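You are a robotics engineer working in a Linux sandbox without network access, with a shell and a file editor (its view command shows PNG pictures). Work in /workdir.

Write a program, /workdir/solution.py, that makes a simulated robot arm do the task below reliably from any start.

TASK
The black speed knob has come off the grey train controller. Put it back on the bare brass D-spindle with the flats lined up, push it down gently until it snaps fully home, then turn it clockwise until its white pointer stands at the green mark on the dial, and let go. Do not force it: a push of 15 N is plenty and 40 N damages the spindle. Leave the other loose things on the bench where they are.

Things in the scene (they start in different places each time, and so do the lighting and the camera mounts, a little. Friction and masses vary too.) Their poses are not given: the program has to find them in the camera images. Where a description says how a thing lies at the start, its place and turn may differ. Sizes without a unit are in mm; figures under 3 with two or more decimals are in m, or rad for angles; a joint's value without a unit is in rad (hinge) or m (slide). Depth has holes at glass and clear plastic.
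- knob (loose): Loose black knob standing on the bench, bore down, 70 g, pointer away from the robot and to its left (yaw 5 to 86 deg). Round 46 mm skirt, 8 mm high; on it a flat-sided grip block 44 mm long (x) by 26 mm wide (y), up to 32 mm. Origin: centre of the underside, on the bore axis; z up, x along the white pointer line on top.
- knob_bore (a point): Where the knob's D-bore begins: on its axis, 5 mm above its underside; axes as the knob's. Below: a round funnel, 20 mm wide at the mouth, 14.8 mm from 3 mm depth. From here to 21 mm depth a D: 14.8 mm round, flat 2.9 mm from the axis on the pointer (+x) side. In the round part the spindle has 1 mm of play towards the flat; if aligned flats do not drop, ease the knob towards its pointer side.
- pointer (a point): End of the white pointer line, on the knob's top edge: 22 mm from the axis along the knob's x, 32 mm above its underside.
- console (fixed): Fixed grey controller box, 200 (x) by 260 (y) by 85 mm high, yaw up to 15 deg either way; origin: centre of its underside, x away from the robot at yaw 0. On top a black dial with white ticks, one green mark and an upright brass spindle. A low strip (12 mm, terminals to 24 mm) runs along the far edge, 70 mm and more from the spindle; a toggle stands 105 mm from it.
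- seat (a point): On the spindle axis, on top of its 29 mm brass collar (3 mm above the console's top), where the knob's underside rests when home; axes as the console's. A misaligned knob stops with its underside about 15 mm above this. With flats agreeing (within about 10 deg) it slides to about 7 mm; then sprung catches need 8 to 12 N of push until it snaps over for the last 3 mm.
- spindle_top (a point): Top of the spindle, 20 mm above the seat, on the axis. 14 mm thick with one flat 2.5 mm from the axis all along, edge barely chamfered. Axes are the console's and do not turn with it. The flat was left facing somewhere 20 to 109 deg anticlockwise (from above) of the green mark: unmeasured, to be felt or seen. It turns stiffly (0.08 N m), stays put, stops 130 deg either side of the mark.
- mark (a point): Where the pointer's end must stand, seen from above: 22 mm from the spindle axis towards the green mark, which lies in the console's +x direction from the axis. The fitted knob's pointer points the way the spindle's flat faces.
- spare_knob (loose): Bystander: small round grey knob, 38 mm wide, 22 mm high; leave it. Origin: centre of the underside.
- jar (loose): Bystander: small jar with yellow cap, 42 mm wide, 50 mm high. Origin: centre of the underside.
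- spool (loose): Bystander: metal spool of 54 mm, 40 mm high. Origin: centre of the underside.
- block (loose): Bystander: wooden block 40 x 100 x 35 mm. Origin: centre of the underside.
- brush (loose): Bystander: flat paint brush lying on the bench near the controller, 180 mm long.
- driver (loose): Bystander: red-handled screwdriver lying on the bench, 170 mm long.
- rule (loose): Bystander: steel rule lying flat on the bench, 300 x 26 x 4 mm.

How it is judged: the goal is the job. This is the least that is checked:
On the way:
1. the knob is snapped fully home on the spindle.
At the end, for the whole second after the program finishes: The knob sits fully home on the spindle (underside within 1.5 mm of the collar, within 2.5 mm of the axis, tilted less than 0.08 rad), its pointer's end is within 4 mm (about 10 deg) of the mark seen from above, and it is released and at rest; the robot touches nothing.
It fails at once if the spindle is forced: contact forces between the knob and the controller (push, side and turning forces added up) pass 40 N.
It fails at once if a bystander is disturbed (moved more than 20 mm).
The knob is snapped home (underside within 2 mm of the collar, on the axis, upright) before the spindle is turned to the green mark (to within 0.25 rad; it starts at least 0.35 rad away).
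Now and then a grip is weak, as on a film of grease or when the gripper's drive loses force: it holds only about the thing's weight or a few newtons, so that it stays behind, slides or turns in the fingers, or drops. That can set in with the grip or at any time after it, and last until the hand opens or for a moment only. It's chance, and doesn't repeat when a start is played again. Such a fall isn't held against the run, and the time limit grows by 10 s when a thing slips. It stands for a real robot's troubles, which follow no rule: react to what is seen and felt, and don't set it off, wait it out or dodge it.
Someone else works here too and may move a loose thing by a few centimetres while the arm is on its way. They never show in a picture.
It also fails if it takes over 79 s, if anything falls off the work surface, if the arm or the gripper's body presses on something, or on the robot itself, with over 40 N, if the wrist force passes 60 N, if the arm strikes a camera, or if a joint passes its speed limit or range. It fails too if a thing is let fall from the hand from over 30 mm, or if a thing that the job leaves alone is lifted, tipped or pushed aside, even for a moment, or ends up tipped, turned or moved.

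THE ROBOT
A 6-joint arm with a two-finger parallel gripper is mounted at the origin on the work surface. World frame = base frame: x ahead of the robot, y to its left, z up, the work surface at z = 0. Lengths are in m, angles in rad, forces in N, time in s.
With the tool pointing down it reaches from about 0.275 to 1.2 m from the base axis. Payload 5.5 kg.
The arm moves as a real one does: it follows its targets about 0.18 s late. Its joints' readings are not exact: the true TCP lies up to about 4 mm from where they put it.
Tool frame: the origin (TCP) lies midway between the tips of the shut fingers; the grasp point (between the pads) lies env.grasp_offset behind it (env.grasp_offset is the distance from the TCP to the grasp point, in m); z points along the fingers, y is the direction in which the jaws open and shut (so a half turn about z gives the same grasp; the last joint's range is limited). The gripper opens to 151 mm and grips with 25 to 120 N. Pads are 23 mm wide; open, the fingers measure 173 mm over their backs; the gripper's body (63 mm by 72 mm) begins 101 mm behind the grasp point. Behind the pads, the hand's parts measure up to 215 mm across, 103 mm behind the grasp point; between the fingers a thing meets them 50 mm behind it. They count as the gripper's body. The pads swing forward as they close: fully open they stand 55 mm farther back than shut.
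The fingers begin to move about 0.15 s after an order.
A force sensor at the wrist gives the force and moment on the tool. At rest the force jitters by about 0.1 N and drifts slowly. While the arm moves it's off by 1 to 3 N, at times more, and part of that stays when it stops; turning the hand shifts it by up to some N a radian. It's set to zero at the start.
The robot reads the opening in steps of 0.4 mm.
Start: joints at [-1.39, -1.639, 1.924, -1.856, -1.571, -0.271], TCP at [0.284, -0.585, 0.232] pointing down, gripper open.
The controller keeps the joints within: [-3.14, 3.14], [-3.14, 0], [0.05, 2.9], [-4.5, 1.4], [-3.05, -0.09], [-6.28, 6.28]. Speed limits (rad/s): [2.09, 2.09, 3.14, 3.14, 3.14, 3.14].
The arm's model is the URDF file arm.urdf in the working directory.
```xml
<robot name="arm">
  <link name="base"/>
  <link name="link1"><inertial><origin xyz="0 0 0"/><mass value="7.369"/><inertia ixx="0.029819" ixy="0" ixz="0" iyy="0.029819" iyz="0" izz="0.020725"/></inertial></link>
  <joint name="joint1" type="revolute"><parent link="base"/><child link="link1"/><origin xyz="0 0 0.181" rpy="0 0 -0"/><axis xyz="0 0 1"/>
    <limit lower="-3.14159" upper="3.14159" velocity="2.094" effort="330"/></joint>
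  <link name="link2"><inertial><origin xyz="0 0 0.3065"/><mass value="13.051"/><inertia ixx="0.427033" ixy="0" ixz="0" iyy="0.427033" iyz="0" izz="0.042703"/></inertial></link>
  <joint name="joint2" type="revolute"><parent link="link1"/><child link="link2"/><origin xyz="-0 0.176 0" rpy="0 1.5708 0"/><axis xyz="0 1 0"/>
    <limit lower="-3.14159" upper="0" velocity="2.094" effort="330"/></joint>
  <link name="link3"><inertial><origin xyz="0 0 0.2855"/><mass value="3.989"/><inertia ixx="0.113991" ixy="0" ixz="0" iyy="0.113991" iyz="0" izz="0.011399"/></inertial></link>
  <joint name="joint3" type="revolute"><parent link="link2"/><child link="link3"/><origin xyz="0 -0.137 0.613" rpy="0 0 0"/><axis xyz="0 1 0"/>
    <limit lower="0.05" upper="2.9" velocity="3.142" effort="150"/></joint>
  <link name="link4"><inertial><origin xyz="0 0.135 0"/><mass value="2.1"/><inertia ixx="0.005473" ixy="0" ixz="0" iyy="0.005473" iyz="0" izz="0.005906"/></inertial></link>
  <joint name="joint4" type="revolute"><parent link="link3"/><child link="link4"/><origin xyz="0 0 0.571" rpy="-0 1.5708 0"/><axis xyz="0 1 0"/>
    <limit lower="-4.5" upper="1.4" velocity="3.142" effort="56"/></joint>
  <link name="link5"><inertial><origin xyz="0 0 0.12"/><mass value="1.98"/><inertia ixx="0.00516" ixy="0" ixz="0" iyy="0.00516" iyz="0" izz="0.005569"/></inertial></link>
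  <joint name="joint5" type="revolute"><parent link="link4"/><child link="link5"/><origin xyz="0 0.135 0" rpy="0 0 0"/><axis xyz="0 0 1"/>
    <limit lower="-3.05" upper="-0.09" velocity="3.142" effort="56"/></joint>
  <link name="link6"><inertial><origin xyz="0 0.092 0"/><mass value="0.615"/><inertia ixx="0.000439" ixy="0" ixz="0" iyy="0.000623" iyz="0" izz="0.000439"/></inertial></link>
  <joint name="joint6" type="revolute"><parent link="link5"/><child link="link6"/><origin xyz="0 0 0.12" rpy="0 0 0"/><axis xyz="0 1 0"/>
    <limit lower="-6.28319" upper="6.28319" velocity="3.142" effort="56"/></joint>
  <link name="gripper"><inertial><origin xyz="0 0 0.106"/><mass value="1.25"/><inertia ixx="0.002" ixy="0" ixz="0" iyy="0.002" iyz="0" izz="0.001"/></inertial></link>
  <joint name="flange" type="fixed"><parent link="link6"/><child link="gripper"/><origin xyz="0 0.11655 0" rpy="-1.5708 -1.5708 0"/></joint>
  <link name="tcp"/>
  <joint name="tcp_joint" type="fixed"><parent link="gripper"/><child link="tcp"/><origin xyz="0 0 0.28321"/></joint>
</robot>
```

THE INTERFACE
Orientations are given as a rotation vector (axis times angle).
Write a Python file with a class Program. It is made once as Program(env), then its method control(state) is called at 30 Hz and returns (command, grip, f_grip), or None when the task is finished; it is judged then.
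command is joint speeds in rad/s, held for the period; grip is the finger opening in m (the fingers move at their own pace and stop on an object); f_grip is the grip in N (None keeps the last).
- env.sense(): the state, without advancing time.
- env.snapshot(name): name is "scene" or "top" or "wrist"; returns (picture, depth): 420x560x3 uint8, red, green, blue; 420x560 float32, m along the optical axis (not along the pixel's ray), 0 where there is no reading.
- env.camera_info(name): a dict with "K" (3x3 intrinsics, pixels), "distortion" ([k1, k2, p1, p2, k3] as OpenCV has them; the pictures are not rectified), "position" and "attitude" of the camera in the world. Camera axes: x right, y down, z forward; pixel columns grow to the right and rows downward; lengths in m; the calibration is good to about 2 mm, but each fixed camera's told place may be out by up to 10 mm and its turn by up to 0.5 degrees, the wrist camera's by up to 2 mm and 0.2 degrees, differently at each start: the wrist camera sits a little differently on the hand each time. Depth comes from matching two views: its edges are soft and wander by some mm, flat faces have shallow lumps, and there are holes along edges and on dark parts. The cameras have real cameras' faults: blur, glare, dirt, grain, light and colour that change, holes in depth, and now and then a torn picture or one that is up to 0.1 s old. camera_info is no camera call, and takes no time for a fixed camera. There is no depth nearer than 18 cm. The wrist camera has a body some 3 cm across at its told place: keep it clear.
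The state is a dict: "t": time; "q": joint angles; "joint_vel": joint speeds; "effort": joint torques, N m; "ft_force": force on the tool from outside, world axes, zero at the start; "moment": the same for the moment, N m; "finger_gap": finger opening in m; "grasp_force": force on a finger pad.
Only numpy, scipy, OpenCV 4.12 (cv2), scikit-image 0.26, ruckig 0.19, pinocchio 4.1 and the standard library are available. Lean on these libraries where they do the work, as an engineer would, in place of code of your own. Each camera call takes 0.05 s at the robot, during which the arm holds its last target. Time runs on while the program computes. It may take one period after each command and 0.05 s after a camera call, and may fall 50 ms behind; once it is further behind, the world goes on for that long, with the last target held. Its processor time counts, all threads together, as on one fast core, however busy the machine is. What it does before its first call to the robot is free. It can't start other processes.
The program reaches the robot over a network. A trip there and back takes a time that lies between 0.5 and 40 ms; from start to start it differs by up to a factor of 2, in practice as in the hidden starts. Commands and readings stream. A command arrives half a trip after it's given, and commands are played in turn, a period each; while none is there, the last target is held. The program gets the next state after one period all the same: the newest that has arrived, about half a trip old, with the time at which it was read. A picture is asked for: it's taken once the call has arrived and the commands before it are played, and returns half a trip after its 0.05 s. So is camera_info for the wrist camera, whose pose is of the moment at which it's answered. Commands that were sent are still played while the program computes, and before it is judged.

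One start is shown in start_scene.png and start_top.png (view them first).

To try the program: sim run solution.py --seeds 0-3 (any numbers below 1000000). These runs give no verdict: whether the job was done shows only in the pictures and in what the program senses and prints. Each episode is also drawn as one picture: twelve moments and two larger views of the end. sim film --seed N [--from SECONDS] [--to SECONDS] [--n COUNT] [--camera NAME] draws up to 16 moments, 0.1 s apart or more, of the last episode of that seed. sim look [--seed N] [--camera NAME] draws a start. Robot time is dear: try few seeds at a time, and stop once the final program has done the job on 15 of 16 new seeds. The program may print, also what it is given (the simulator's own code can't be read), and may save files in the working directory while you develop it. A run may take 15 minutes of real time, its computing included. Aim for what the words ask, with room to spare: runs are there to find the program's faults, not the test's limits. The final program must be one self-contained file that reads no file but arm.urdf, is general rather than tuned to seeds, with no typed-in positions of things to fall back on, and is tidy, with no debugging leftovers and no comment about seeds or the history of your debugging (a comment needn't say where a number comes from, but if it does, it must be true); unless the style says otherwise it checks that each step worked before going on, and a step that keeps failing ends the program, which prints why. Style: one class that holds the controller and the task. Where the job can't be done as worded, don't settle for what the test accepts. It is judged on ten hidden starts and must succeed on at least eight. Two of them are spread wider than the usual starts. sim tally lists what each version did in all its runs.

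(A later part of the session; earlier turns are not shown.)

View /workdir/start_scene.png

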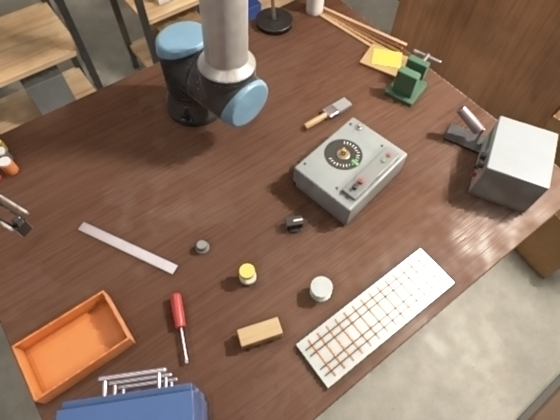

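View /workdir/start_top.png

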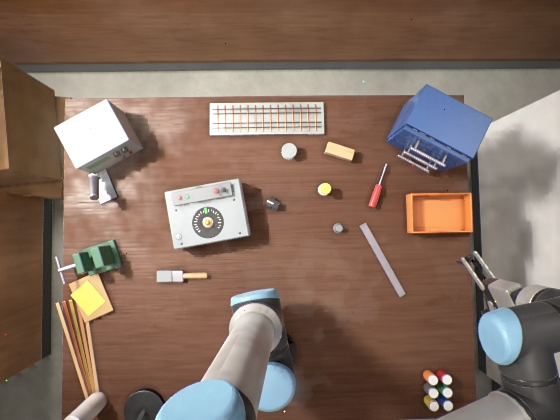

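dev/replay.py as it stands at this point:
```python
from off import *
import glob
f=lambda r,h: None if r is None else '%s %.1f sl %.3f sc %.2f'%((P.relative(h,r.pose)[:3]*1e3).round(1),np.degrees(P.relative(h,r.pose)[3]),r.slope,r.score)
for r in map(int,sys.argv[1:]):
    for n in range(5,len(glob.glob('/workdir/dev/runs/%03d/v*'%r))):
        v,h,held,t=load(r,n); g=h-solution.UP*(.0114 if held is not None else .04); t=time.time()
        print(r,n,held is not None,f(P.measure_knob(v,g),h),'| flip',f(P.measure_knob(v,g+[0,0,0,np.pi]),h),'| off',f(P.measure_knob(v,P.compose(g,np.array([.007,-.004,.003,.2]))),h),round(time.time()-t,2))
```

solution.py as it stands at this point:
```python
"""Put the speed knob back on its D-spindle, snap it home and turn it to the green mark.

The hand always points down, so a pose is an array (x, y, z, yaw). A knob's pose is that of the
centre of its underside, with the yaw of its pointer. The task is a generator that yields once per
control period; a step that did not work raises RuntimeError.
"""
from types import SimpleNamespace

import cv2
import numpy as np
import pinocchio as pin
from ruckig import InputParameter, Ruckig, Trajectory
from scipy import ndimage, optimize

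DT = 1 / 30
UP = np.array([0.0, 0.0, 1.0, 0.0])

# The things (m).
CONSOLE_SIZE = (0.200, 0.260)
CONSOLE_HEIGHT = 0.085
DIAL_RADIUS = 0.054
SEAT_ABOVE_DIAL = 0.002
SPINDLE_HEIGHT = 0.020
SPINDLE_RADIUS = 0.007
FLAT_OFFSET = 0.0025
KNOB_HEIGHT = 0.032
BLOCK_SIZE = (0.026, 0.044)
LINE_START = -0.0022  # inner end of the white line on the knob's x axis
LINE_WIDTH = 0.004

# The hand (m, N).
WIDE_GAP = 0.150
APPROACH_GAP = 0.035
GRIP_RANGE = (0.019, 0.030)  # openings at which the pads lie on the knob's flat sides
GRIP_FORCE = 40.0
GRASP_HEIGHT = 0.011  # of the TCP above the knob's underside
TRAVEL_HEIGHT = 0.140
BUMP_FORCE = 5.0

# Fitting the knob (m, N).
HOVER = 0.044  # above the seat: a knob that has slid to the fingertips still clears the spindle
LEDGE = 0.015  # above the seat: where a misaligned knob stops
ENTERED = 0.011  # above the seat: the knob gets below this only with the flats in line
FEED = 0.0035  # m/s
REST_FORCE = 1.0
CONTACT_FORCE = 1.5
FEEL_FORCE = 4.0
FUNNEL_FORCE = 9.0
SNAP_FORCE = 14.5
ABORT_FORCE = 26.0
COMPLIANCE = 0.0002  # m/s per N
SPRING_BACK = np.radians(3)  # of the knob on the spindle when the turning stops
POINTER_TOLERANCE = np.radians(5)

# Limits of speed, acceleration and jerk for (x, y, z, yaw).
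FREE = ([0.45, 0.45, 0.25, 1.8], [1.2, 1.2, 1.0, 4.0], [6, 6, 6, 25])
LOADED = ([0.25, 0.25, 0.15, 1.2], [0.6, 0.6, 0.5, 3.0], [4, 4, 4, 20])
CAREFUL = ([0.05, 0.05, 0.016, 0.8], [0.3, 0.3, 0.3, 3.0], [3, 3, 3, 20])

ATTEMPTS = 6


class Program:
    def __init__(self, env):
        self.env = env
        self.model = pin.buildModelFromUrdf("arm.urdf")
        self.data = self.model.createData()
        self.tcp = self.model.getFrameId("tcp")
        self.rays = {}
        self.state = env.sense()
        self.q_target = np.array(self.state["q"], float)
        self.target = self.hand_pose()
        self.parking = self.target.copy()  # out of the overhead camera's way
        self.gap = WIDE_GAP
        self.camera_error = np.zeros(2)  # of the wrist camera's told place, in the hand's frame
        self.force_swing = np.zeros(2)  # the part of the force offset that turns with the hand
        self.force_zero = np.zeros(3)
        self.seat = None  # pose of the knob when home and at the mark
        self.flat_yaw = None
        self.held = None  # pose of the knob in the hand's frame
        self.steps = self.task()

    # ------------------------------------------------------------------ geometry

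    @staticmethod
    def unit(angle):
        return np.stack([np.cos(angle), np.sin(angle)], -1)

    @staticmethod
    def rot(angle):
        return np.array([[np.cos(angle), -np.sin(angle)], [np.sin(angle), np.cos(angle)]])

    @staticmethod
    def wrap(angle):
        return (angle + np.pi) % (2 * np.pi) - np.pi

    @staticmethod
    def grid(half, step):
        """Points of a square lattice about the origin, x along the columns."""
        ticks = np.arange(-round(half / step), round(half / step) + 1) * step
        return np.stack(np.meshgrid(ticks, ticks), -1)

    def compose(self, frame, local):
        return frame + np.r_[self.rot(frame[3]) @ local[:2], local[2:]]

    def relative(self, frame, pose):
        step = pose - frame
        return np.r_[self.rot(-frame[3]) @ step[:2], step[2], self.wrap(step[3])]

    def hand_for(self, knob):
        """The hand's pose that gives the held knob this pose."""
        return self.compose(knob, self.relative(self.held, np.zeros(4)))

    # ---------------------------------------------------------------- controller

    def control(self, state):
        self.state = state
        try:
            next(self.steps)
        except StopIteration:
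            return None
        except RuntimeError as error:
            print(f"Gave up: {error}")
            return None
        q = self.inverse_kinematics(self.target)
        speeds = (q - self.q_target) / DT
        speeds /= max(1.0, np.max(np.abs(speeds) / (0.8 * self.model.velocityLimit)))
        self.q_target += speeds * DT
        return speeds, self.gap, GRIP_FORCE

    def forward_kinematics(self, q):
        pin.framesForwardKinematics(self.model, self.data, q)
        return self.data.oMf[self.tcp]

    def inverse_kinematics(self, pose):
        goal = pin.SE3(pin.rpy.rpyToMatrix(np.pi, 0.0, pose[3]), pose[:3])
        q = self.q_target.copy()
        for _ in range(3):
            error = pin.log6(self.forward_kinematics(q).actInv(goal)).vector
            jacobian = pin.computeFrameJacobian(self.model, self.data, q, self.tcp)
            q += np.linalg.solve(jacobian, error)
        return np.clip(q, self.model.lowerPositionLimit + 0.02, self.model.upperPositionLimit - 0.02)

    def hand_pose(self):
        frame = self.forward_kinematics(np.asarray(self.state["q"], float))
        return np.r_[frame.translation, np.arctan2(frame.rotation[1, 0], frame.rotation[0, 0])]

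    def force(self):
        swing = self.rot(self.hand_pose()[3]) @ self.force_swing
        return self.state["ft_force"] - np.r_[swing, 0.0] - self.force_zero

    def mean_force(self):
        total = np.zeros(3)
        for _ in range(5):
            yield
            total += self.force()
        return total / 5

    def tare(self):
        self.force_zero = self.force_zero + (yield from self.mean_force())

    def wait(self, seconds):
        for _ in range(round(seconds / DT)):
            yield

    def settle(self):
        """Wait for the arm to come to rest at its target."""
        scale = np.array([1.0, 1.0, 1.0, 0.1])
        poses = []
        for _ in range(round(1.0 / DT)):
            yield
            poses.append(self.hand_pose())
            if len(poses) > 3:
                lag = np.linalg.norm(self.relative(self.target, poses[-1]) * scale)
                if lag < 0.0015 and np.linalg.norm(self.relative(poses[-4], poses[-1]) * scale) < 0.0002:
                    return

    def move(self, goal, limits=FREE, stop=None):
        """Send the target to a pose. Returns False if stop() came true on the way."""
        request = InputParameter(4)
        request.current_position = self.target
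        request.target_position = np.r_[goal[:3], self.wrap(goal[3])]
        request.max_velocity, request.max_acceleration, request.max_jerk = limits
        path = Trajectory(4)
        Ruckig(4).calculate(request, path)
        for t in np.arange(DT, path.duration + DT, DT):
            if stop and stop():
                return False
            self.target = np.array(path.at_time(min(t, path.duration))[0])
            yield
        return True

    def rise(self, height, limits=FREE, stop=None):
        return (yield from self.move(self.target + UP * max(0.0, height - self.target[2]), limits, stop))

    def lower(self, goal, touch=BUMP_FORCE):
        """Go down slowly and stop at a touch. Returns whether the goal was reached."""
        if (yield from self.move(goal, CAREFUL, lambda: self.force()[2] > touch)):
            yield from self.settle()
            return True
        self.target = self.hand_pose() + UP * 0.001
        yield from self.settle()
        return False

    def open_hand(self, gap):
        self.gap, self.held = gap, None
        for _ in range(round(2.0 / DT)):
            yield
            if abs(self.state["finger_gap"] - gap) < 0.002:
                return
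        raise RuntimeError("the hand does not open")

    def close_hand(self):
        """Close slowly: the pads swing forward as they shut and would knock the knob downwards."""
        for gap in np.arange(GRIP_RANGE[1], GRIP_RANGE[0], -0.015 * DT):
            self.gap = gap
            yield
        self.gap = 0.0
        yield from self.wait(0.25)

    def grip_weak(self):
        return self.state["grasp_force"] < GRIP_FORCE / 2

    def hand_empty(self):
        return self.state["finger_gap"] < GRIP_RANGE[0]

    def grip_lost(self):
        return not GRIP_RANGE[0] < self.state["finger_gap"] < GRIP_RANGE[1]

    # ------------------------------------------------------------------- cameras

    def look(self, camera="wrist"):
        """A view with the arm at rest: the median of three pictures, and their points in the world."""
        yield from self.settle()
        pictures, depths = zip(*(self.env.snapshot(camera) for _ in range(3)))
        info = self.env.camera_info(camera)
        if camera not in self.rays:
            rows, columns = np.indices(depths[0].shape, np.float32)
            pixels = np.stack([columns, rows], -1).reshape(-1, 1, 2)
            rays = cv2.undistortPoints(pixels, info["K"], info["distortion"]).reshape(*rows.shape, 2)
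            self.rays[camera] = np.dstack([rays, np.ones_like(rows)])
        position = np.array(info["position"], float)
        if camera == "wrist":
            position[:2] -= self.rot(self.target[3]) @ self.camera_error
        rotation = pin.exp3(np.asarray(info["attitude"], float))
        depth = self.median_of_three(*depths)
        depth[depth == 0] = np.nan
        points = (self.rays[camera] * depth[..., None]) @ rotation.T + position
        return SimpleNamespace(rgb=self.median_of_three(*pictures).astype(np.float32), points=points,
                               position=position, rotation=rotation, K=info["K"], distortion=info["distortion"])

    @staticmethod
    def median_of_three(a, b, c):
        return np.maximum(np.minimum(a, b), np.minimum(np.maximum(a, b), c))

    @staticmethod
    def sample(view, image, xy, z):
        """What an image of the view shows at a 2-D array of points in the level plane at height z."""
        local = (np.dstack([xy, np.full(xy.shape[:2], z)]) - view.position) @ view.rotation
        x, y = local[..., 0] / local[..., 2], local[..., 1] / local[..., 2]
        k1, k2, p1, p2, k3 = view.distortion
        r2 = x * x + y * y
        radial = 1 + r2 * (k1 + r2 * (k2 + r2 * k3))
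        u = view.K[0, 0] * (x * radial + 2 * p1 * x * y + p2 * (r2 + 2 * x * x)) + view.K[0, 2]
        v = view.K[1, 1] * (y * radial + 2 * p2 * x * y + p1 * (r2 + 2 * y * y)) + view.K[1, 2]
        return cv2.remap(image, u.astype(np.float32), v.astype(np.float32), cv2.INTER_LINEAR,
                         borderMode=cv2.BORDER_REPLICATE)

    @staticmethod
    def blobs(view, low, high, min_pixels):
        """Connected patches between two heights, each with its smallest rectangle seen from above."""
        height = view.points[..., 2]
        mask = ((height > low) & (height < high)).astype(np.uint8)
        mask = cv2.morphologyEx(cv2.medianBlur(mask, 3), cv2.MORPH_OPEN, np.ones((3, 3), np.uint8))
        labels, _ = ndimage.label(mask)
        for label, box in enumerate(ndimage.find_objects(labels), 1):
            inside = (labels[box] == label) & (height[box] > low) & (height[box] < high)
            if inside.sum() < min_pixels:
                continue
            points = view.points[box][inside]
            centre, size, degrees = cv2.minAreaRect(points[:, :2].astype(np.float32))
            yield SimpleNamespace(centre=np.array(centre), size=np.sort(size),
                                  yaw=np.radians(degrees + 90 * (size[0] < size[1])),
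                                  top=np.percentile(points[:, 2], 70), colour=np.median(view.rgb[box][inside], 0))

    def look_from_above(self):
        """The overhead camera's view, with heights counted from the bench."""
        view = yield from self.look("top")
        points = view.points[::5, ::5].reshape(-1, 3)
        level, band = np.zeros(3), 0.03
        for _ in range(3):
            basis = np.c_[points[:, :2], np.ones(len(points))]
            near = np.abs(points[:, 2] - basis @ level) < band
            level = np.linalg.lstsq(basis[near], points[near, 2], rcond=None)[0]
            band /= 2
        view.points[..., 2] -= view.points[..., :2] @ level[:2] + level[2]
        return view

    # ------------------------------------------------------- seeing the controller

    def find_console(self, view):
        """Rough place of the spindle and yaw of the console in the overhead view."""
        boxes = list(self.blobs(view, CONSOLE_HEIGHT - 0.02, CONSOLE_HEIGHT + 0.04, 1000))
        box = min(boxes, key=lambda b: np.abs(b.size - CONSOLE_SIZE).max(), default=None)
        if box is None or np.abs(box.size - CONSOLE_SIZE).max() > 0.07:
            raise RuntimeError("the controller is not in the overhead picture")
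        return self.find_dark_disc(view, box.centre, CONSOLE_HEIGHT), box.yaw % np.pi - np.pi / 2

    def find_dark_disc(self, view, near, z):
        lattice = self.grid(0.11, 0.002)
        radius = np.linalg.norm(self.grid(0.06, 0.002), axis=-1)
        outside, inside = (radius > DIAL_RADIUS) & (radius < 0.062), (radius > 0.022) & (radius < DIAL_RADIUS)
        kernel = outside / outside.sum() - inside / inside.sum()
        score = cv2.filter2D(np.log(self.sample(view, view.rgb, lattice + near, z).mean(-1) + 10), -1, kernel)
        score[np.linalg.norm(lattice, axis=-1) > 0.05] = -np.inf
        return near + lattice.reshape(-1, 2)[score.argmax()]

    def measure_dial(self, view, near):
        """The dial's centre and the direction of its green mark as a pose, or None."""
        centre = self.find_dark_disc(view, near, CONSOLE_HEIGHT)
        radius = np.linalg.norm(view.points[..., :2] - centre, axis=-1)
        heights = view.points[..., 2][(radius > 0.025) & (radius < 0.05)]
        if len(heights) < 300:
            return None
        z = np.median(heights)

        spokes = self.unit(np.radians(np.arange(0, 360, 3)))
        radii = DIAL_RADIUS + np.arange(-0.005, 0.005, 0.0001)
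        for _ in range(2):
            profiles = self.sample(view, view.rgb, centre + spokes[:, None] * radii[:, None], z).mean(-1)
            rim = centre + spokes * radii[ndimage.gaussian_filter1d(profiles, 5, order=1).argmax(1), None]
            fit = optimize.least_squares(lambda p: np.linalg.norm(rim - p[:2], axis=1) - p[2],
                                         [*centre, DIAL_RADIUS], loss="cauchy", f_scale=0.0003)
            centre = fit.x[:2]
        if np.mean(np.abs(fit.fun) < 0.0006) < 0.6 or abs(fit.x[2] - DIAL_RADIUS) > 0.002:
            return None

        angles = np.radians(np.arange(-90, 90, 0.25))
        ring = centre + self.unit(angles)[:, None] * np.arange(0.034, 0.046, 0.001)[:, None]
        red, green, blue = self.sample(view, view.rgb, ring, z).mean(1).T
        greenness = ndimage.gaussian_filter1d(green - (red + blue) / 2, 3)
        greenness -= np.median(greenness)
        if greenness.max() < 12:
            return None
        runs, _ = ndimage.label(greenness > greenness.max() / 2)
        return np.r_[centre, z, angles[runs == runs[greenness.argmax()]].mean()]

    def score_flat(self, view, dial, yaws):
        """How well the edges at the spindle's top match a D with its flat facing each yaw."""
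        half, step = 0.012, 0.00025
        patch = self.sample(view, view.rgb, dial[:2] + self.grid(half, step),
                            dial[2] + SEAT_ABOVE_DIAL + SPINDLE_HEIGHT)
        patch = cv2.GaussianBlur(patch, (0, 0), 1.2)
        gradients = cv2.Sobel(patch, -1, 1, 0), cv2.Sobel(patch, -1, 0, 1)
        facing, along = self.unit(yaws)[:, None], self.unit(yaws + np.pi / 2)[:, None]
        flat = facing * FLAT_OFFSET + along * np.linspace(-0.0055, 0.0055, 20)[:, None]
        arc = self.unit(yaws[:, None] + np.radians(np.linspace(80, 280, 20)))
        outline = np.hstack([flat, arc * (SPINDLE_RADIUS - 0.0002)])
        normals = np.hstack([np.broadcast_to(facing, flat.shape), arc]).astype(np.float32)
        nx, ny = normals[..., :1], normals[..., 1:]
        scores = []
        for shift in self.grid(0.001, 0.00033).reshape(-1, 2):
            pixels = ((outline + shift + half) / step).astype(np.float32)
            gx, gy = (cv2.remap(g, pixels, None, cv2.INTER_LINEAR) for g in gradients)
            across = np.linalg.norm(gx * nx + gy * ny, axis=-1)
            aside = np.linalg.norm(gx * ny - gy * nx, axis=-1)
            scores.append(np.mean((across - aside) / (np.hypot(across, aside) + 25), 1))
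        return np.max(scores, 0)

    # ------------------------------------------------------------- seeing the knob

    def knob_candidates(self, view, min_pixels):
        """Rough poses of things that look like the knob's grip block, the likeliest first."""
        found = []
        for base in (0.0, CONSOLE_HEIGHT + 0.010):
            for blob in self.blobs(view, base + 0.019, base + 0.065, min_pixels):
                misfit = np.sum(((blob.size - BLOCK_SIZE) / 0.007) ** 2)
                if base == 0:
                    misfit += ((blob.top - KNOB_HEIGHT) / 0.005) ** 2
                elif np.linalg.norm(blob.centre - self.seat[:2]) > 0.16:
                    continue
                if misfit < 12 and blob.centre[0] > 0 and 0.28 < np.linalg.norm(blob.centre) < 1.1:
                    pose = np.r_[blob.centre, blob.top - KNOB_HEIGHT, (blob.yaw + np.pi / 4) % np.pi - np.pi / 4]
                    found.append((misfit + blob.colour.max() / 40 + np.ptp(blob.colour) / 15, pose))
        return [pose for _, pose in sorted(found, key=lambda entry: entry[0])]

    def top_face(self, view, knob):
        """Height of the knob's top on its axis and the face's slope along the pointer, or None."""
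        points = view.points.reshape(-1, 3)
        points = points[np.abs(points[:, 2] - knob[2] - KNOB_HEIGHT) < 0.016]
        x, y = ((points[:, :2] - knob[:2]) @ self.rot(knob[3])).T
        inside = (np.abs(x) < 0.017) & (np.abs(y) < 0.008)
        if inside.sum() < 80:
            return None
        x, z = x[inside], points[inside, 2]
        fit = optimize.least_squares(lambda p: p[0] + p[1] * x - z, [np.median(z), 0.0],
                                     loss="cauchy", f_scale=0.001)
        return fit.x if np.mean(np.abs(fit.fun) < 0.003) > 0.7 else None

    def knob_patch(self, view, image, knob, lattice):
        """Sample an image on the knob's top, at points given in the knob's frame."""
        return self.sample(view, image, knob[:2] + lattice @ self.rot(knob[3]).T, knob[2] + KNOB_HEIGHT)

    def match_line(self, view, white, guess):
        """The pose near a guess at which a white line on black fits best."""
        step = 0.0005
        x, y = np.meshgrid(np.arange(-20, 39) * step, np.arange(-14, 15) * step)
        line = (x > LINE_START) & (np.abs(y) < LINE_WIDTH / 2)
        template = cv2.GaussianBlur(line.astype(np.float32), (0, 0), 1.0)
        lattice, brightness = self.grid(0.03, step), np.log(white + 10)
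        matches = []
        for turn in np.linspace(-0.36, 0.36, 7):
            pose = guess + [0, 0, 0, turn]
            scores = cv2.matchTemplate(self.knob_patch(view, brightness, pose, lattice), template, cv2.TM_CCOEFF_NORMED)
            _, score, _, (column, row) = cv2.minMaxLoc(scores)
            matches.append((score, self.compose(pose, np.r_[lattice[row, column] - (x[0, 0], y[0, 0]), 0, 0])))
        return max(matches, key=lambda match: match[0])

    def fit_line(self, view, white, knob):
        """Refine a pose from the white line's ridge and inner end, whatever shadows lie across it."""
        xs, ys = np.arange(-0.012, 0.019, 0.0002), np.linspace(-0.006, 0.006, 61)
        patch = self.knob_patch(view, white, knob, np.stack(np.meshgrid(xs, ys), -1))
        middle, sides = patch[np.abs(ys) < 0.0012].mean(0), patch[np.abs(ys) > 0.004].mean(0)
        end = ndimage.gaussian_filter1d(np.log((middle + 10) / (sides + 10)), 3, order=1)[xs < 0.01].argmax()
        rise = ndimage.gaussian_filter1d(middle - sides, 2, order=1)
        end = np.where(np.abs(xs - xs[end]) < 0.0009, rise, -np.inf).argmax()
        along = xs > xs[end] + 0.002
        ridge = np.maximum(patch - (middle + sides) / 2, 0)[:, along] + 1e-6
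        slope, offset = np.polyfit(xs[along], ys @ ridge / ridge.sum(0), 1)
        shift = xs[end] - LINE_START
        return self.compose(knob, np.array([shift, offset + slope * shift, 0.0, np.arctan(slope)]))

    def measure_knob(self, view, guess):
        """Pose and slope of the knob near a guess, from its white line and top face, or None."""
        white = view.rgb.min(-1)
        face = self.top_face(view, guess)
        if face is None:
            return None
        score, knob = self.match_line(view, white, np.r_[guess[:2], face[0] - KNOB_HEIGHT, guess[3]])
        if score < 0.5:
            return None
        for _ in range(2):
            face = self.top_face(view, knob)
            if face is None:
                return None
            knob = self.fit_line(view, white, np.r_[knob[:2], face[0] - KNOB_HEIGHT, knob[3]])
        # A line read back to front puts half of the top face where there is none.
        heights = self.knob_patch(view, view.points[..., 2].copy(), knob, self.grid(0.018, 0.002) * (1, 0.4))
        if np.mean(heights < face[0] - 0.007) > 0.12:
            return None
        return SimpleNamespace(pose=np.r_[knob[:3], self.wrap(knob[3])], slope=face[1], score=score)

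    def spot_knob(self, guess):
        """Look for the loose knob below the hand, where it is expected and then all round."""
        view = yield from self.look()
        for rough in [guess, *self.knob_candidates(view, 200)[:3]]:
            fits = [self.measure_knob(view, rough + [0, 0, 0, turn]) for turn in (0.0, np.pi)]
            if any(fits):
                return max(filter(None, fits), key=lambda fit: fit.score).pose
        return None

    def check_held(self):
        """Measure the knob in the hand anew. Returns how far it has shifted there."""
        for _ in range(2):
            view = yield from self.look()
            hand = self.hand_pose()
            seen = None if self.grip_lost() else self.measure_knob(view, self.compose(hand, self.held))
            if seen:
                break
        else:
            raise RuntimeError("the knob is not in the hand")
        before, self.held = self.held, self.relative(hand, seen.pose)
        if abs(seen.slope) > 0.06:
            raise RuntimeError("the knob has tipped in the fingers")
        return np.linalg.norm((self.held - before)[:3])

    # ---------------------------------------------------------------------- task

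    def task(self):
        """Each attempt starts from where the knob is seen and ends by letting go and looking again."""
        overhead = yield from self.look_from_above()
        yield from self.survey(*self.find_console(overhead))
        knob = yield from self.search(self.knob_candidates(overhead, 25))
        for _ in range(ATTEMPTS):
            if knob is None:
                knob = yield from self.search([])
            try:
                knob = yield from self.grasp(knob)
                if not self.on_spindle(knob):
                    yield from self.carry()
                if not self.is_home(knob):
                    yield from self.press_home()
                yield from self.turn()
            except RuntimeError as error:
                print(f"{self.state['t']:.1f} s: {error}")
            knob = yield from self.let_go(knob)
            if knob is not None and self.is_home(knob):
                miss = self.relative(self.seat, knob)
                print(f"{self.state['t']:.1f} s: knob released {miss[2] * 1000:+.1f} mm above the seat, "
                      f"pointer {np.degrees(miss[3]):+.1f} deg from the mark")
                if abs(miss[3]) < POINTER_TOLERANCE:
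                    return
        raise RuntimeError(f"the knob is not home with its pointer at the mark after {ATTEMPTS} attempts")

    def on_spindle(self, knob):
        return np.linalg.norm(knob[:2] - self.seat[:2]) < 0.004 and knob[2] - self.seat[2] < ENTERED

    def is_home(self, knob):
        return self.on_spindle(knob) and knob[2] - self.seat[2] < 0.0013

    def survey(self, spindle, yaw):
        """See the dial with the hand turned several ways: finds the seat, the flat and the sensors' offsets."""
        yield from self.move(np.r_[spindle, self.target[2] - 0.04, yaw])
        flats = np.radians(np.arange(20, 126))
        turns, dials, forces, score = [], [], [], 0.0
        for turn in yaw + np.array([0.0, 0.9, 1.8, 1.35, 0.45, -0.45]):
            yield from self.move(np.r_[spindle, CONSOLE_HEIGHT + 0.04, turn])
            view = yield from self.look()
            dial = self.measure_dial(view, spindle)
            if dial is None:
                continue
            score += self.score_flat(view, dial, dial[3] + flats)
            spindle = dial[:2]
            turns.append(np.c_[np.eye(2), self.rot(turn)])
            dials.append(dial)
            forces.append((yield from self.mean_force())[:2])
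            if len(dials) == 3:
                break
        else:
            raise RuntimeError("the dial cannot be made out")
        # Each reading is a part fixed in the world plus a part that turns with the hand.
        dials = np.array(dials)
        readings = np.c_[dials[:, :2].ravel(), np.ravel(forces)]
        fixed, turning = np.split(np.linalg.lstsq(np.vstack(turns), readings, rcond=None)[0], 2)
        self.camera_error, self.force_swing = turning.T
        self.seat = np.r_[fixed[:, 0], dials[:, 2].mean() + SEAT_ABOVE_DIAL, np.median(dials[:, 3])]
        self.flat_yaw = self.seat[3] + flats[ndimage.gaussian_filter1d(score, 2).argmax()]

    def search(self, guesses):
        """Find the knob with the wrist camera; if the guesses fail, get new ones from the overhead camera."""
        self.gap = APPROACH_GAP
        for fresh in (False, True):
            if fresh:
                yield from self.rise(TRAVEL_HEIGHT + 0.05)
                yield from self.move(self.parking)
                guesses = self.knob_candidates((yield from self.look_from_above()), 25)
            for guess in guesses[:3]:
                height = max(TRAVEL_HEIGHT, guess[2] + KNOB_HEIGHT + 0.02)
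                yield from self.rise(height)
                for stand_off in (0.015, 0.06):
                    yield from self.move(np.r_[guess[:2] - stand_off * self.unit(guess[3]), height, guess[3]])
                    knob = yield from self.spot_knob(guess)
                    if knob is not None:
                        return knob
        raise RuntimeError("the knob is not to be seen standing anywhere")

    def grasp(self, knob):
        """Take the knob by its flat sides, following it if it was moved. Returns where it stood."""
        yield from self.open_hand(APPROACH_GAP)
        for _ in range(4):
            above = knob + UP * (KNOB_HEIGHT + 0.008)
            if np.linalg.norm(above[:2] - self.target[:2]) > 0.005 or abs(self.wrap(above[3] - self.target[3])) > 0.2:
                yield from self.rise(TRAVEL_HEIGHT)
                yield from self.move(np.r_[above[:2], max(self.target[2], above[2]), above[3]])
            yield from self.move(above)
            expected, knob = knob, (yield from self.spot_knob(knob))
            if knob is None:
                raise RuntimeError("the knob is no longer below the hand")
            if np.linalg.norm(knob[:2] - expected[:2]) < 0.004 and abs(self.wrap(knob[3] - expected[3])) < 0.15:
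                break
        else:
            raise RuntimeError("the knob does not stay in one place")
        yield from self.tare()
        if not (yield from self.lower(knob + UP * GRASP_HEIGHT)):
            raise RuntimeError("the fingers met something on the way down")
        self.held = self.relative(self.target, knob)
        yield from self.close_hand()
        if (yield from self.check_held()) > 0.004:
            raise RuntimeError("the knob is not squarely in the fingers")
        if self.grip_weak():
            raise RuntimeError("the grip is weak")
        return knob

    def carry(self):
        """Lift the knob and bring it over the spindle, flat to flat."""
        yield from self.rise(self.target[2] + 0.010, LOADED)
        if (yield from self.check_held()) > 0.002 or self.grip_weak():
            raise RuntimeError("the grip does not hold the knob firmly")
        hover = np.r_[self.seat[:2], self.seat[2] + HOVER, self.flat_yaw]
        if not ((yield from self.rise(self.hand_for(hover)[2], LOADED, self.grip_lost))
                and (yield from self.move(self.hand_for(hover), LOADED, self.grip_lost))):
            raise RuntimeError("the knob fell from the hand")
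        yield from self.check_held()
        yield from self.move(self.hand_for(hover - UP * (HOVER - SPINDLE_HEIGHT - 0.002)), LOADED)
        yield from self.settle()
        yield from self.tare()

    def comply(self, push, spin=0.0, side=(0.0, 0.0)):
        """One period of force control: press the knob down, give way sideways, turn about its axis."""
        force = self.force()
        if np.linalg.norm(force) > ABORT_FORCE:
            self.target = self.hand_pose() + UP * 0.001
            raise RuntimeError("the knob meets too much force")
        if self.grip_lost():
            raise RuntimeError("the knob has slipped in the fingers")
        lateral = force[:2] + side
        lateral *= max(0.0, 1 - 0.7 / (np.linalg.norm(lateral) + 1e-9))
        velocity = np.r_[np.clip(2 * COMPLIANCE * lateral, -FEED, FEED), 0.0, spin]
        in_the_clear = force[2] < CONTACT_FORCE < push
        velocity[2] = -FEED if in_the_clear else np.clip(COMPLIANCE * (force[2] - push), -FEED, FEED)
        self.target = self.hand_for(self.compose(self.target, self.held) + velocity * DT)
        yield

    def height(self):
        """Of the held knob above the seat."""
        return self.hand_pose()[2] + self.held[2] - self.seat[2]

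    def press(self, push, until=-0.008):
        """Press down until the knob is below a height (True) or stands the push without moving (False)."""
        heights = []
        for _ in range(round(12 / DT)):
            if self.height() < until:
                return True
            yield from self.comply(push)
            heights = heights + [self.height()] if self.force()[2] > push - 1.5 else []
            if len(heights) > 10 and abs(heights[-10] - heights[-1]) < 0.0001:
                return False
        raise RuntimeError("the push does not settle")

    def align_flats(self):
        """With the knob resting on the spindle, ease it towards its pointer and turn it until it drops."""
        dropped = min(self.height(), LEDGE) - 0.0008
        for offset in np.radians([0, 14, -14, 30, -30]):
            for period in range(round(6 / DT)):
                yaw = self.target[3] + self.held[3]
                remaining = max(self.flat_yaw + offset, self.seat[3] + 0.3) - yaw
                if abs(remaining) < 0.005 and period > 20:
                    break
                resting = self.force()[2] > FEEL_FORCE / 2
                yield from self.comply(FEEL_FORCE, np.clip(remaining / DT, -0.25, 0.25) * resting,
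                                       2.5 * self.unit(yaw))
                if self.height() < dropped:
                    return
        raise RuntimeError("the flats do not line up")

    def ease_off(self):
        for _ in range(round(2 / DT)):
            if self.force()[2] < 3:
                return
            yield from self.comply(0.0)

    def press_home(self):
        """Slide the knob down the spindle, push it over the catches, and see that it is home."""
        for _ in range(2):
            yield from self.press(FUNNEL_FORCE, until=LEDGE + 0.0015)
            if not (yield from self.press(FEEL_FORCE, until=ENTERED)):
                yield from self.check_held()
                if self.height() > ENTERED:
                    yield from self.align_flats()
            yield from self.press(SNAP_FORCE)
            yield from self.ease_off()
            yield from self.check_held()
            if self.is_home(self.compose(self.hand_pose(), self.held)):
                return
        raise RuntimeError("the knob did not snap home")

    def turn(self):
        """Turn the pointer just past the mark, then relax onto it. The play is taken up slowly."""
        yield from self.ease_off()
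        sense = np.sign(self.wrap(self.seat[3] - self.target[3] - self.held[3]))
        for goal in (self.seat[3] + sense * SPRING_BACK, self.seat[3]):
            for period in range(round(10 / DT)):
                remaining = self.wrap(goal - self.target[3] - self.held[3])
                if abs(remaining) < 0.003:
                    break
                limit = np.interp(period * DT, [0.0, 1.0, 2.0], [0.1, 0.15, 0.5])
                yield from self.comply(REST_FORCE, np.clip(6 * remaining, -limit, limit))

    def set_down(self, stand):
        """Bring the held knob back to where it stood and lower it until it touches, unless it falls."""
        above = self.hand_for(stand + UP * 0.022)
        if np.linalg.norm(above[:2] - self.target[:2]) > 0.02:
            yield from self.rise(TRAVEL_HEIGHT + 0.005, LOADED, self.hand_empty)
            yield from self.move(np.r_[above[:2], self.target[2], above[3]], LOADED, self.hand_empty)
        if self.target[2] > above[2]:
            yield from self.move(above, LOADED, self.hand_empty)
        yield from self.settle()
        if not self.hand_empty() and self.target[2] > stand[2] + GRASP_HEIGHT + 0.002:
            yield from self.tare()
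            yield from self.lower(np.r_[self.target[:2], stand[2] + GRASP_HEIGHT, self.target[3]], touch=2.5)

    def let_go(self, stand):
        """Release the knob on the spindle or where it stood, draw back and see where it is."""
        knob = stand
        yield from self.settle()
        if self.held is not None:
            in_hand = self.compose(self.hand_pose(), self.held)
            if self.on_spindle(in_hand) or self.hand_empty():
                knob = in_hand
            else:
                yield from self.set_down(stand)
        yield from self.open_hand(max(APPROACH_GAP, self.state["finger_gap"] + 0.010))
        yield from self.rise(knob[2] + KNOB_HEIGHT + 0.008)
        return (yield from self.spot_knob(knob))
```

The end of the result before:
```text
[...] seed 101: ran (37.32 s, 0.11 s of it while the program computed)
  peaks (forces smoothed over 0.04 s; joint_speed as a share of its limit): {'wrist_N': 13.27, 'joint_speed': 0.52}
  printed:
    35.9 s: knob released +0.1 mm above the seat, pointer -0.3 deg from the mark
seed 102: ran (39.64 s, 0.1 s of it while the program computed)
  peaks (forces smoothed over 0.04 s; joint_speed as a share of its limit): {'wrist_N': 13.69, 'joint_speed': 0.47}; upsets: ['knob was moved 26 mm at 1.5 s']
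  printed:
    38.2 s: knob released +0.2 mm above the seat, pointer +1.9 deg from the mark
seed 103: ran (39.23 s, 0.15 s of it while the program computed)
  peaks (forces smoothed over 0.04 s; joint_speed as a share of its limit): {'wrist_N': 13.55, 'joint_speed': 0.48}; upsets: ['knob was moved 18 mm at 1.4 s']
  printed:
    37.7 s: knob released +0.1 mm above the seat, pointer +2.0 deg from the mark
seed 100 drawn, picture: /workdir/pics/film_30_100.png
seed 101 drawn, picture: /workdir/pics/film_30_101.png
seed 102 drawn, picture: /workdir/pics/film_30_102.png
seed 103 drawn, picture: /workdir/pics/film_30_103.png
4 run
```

```bash
cd /workdir; python dev/replay.py 5 13 > dev/before.txt; python - <<'E'
s=open('solution.py').read()
a=s.index("        local = (np.dstack([xy"); b=s.index("    @staticmethod\n    def blobs")
s=s[:a]+'''        local = (np.dstack([xy, np.full(xy.shape[:2], z)]) - view.position) @ view.rotation
        pixels, _ = cv2.projectPoints(local.reshape(-1, 3), np.zeros(3), np.zeros(3), view.K, view.distortion)
        return cv2.remap(image, pixels.reshape(xy.shape).astype(np.float32), None, cv2.INTER_LINEAR,
                         borderMode=cv2.BORDER_REPLICATE)

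'''+s[b:]
open('solution.py','w').write(s)
E
python dev/replay.py 5 13 > dev/after.txt; paste -d'\n' dev/before.txt dev/after.txt | head -12; diff <(sed 's/ [^ ]*$//' dev/before.txt) <(sed 's/ [^ ]*$//' dev/after.txt) && echo same && sim run solution.py --seeds 200-203 && sim run solution.py --seeds 204-207
```

```text
5 5 False [  0.4   0.4 -39.8] -0.1 sl 0.008 sc 0.88 | flip None | off [  0.5   0.4 -39.8] -0.1 sl 0.007 sc 0.87 0.26
5 5 False [  0.4   0.4 -39.8] -0.1 sl 0.008 sc 0.88 | flip None | off [  0.5   0.4 -39.8] -0.1 sl 0.007 sc 0.87 0.94
5 6 True [ -0.1   0.1 -11.4] 0.6 sl 0.001 sc 0.73 | flip None | off [ -0.    0.1 -11.4] 0.6 sl 0.001 sc 0.73 0.25
5 6 True [ -0.1   0.1 -11.4] 0.6 sl 0.001 sc 0.73 | flip None | off [ -0.    0.1 -11.4] 0.6 sl 0.001 sc 0.73 0.55
5 7 True [ -0.1   0.1 -11.3] 0.5 sl 0.002 sc 0.76 | flip None | off [ -0.    0.1 -11.3] 0.5 sl 0.002 sc 0.74 0.25
5 7 True [ -0.1   0.1 -11.3] 0.5 sl 0.002 sc 0.76 | flip None | off [ -0.    0.1 -11.3] 0.5 sl 0.002 sc 0.74 0.66
5 8 True [ -0.    0.2 -11.4] 0.0 sl 0.008 sc 0.95 | flip None | off [  0.    0.2 -11.4] 0.0 sl 0.008 sc 0.92 0.23
5 8 True [ -0.    0.2 -11.4] 0.0 sl 0.008 sc 0.95 | flip None | off [  0.    0.2 -11.4] 0.0 sl 0.008 sc 0.92 0.57
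5 9 True [  0.    0.1 -11.4] -0.1 sl 0.013 sc 0.96 | flip None | off [ -0.    0.1 -11.4] -0.1 sl 0.013 sc 0.93 0.22
5 9 True [  0.    0.1 -11.4] -0.1 sl 0.013 sc 0.96 | flip None | off [ -0.    0.1 -11.4] -0.1 sl 0.013 sc 0.93 0.55
5 10 False [  0.    0.  -39.9] 0.5 sl 0.014 sc 0.93 | flip None | off [ -0.    0.  -39.9] 0.5 sl 0.014 sc 0.91 0.24
5 10 False [  0.    0.  -39.9] 0.5 sl 0.014 sc 0.93 | flip None | off [ -0.    0.  -39.9] 0.5 sl 0.014 sc 0.91 0.44
same
seed 200: ran (39.91 s, 0.57 s of it while the program computed)
  peaks (forces smoothed over 0.04 s; joint_speed as a share of its limit): {'wrist_N': 13.27, 'joint_speed': 0.54}
  printed:
    38.4 s: knob released +0.1 mm above the seat, pointer +1.9 deg from the mark
seed 201: ran (40.37 s, 0.59 s of it while the program computed)
  peaks (forces smoothed over 0.04 s; joint_speed as a share of its limit): {'wrist_N': 13.82, 'joint_speed': 0.52}
  printed:
    38.8 s: knob released +0.2 mm above the seat, pointer +1.2 deg from the mark
seed 202: ran (52.63 s, 1.26 s of it while the program computed)
  peaks (forces smoothed over 0.04 s; joint_speed as a share of its limit): {'wrist_N': 14.62, 'joint_speed': 0.58}
  printed:
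    16.4 s: the grip is weak
    23.6 s: the grip does not hold the knob firmly
    51.1 s: knob released -0.0 mm above the seat, pointer +0.7 deg from the mark
seed 203: ran (39.78 s, 0.53 s of it while the program computed)
  peaks (forces smoothed over 0.04 s; joint_speed as a share of its limit): {'wrist_N': 12.89, 'joint_speed': 0.54}; upsets: ['knob was moved 23 mm at 9.9 s']
  printed:
    38.2 s: knob released +0.1 mm above the seat, pointer +0.5 deg from the mark
seed 200 drawn, picture: /workdir/pics/film_34_200.png
seed 201 drawn, picture: /workdir/pics/film_34_201.png
seed 202 drawn, picture: /workdir/pics/film_34_202.png
seed 203 drawn, picture: /workdir/pics/film_34_203.png
4 run
seed 204: ran (37.43 s, 0.53 s of it while the program computed)
  peaks (forces smoothed over 0.04 s; joint_speed as a share of its limit): {'wrist_N': 13.26, 'joint_speed': 0.51}
  printed:
    35.9 s: knob released +0.1 mm above the seat, pointer +0.2 deg from the mark
seed 205: ran (45.13 s, 0.83 s of it while the program computed)
  peaks (forces smoothed over 0.04 s; joint_speed as a share of its limit): {'wrist_N': 12.85, 'joint_speed': 0.49}; upsets: ['knob was moved 21 mm at 9.3 s']
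  printed:
    16.1 s: the grip is weak
    43.5 s: knob released +0.3 mm above the seat, pointer +1.3 deg from the mark
seed 206: ran (41.44 s, 0.53 s of it while the program computed)
  peaks (forces smoothed over 0.04 s; joint_speed as a share of its limit): {'wrist_N': 12.97, 'joint_speed': 0.48}; upsets: ['knob was moved 22 mm at 9.6 s']
  printed:
    39.9 s: knob released +0.1 mm above the seat, pointer +1.1 deg from the mark
seed 207: ran (40.08 s, 0.57 s of it while the program computed)
  peaks (forces smoothed over 0.04 s; joint_speed as a share of its limit): {'wrist_N': 13.62, 'joint_speed': 0.53}; upsets: ['knob was moved 16 mm at 1.7 s']
  printed:
    38.5 s: knob released +0.0 mm above the seat, pointer +1.2 deg from the mark
seed 204 drawn, picture: /workdir/pics/film_38_204.png
seed 205 drawn, picture: /workdir/pics/film_38_205.png
seed 206 drawn, picture: /workdir/pics/film_38_206.png
seed 207 drawn, picture: /workdir/pics/film_38_207.png
4 run
```

```bash
cd /workdir; sim run solution.py --seeds 208-211 && sim run solution.py --seeds 212-215; sim tally
```

```text
seed 208: ran (40.79 s, 0.45 s of it while the program computed)
  peaks (forces smoothed over 0.04 s; joint_speed as a share of its limit): {'wrist_N': 14.13, 'joint_speed': 0.53}
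  printed:
    39.3 s: knob released +0.1 mm above the seat, pointer +1.3 deg from the mark
seed 209: ran (37.93 s, 0.56 s of it while the program computed)
  peaks (forces smoothed over 0.04 s; joint_speed as a share of its limit): {'wrist_N': 13.06, 'joint_speed': 0.49}
  printed:
    36.4 s: knob released +0.0 mm above the seat, pointer +0.3 deg from the mark
seed 210: ran (39.48 s, 0.73 s of it while the program computed)
  peaks (forces smoothed over 0.04 s; joint_speed as a share of its limit): {'wrist_N': 13.05, 'joint_speed': 0.5}; upsets: ['knob was moved 23 mm at 9.9 s']
  printed:
    37.9 s: knob released +0.0 mm above the seat, pointer -0.8 deg from the mark
seed 211: ran (39.84 s, 0.7 s of it while the program computed)
  peaks (forces smoothed over 0.04 s; joint_speed as a share of its limit): {'wrist_N': 12.87, 'joint_speed': 0.51}; upsets: ['knob was moved 22 mm at 9.6 s']
  printed:
    38.3 s: knob released -0.0 mm above the seat, pointer +1.1 deg from the mark
seed 208 drawn, picture: /workdir/pics/film_42_208.png
seed 209 drawn, picture: /workdir/pics/film_42_209.png
seed 210 drawn, picture: /workdir/pics/film_42_210.png
seed 211 drawn, picture: /workdir/pics/film_42_211.png
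4 run
seed 212: ran (37.33 s, 0.38 s of it while the program computed)
  peaks (forces smoothed over 0.04 s; joint_speed as a share of its limit): {'wrist_N': 14.29, 'joint_speed': 0.52}
  printed:
    35.8 s: knob released -0.0 mm above the seat, pointer +1.1 deg from the mark
seed 213: ran (38.69 s, 0.48 s of it while the program computed)
  peaks (forces smoothed over 0.04 s; joint_speed as a share of its limit): {'wrist_N': 13.63, 'joint_speed': 0.56}
  printed:
    37.1 s: knob released -0.0 mm above the seat, pointer +1.3 deg from the mark
seed 214: ran (40.24 s, 0.47 s of it while the program computed)
  peaks (forces smoothed over 0.04 s; joint_speed as a share of its limit): {'wrist_N': 13.84, 'joint_speed': 0.6}; upsets: ['knob was moved 24 mm at 9.5 s']
  printed:
    38.7 s: knob released +0.1 mm above the seat, pointer +0.6 deg from the mark
seed 215: ran (38.97 s, 0.42 s of it while the program computed)
  peaks (forces smoothed over 0.04 s; joint_speed as a share of its limit): {'wrist_N': 14.23, 'joint_speed': 0.5}; upsets: ['knob was moved 25 mm at 1.1 s']
  printed:
    37.4 s: knob released +0.1 mm above the seat, pointer +1.8 deg from the mark
seed 212 drawn, picture: /workdir/pics/film_46_212.png
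seed 213 drawn, picture: /workdir/pics/film_46_213.png
seed 214 drawn, picture: /workdir/pics/film_46_214.png
seed 215 drawn, picture: /workdir/pics/film_46_215.png
4 run
version 1, dev/cap0.py: 3 runs, on seeds 0-2; peak wrist force 0 N, highest fall 0 mm, largest shift of a thing to be left alone 0 mm
version 2, dev/cap1.py: 3 runs, on seeds 0-2; peak wrist force 3 N, highest fall 0 mm, largest shift of a thing to be left alone 0 mm
version 3, dev/cap2.py: 3 runs, on seeds 3-5; peak wrist force 74 N, highest fall 0 mm, largest shift of a thing to be left alone 0 mm
version 4, dev/traced.py: 1 runs, on seeds 0; peak wrist force 14 N, highest fall 0 mm, largest shift of a thing to be left alone 0 mm
version 5, dev/traced.py: 4 runs, on seeds 1-4; peak wrist force 15 N, highest fall 0 mm, largest shift of a thing to be left alone 0 mm
version 6, dev/traced.py: 4 runs, on seeds 5-8; peak wrist force 14 N, highest fall 0 mm, largest shift of a thing to be left alone 0 mm
version 7, dev/faulty.py: 4 runs, on seeds 9-12; peak wrist force 21 N, highest fall 85 mm, largest shift of a thing to be left alone 0 mm
version 8, dev/faulty.py: 4 runs, on seeds 13-16; peak wrist force 14 N, highest fall 22 mm, largest shift of a thing to be left alone 0 mm
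version 9, solution.py: 4 runs, on seeds 100-103; peak wrist force 15 N, highest fall 0 mm, largest shift of a thing to be left alone 0 mm
version 10, solution.py as it stands: 16 runs, on seeds 200-215; peak wrist force 15 N, highest fall 0 mm, largest shift of a thing to be left alone 0 mm
```

```bash
cd /workdir; python - <<'E'
import cv2,glob,numpy as np
ims=[]
for s in range(200,216):
    im=cv2.imread(glob.glob(f'pics/film_*_{s}.png')[0])[675:,:600][110:330,160:400]; im=cv2.resize(im,None,fx=1.4,fy=1.4); cv2.putText(im,str(s),(4,18),0,.6,(0,255,255),2); ims.append(im)
cv2.imwrite('dev/b.png',np.vstack([np.hstack(ims[i:i+4]) for i in range(0,16,4)]))
E
grep -n -i "seed\|debug\|pickle\|open(" solution.py; grep -c "^class " solution.py
```

View /workdir/dev/b.png

```text
1
```

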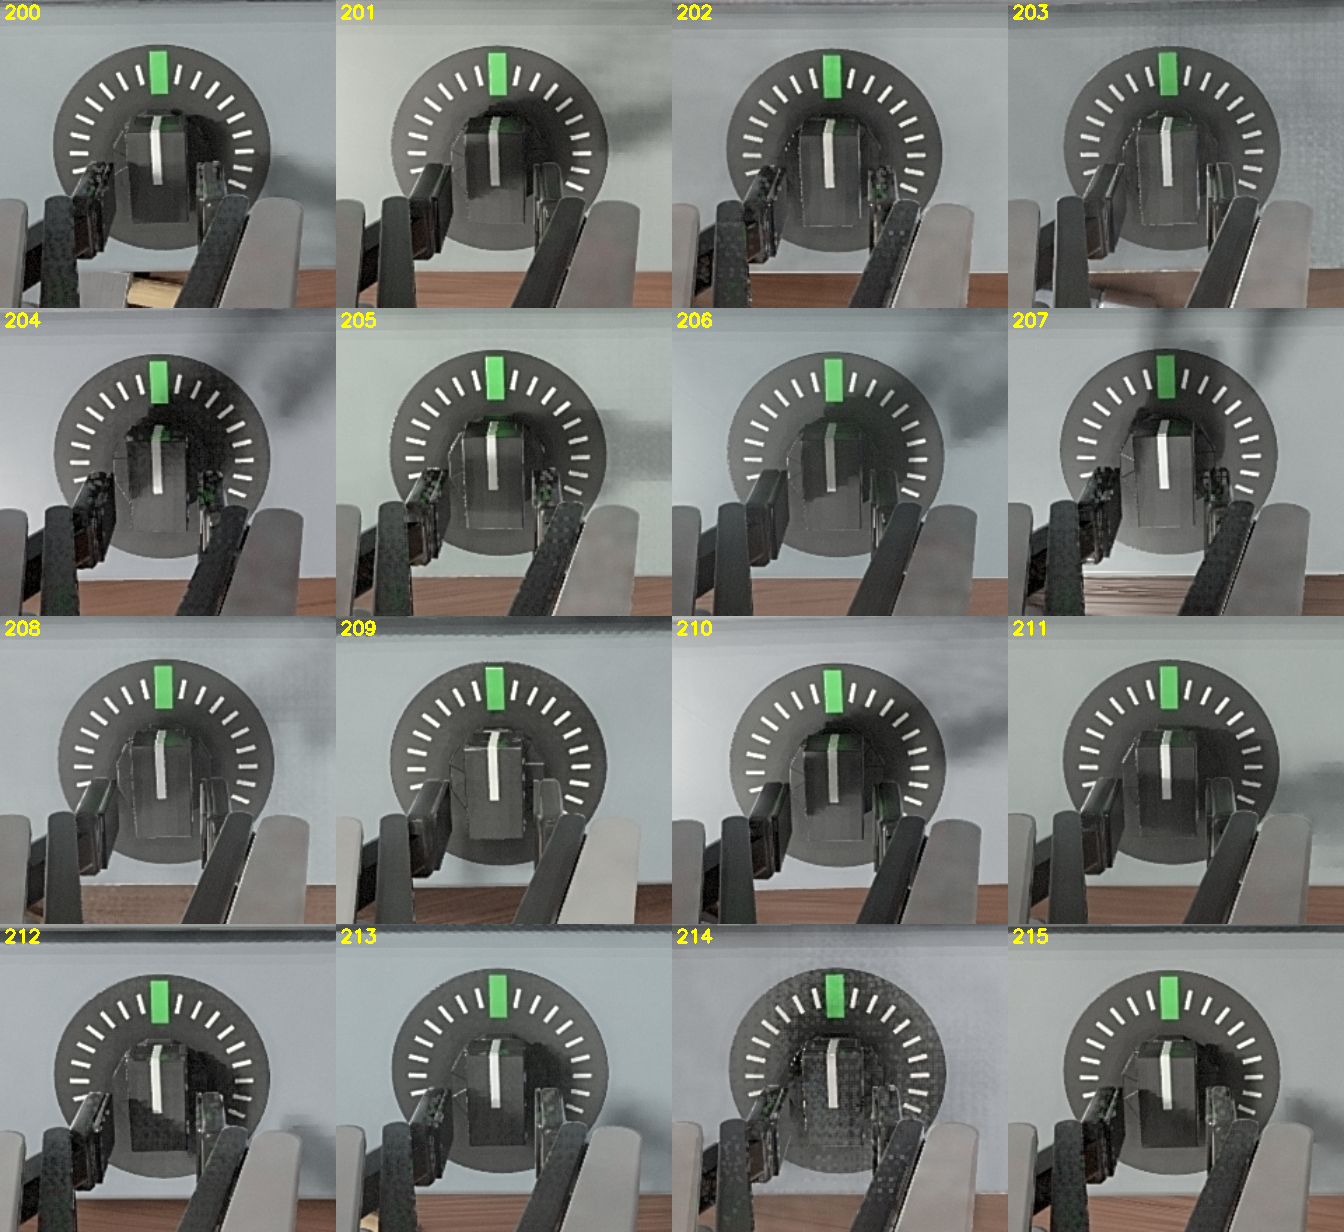

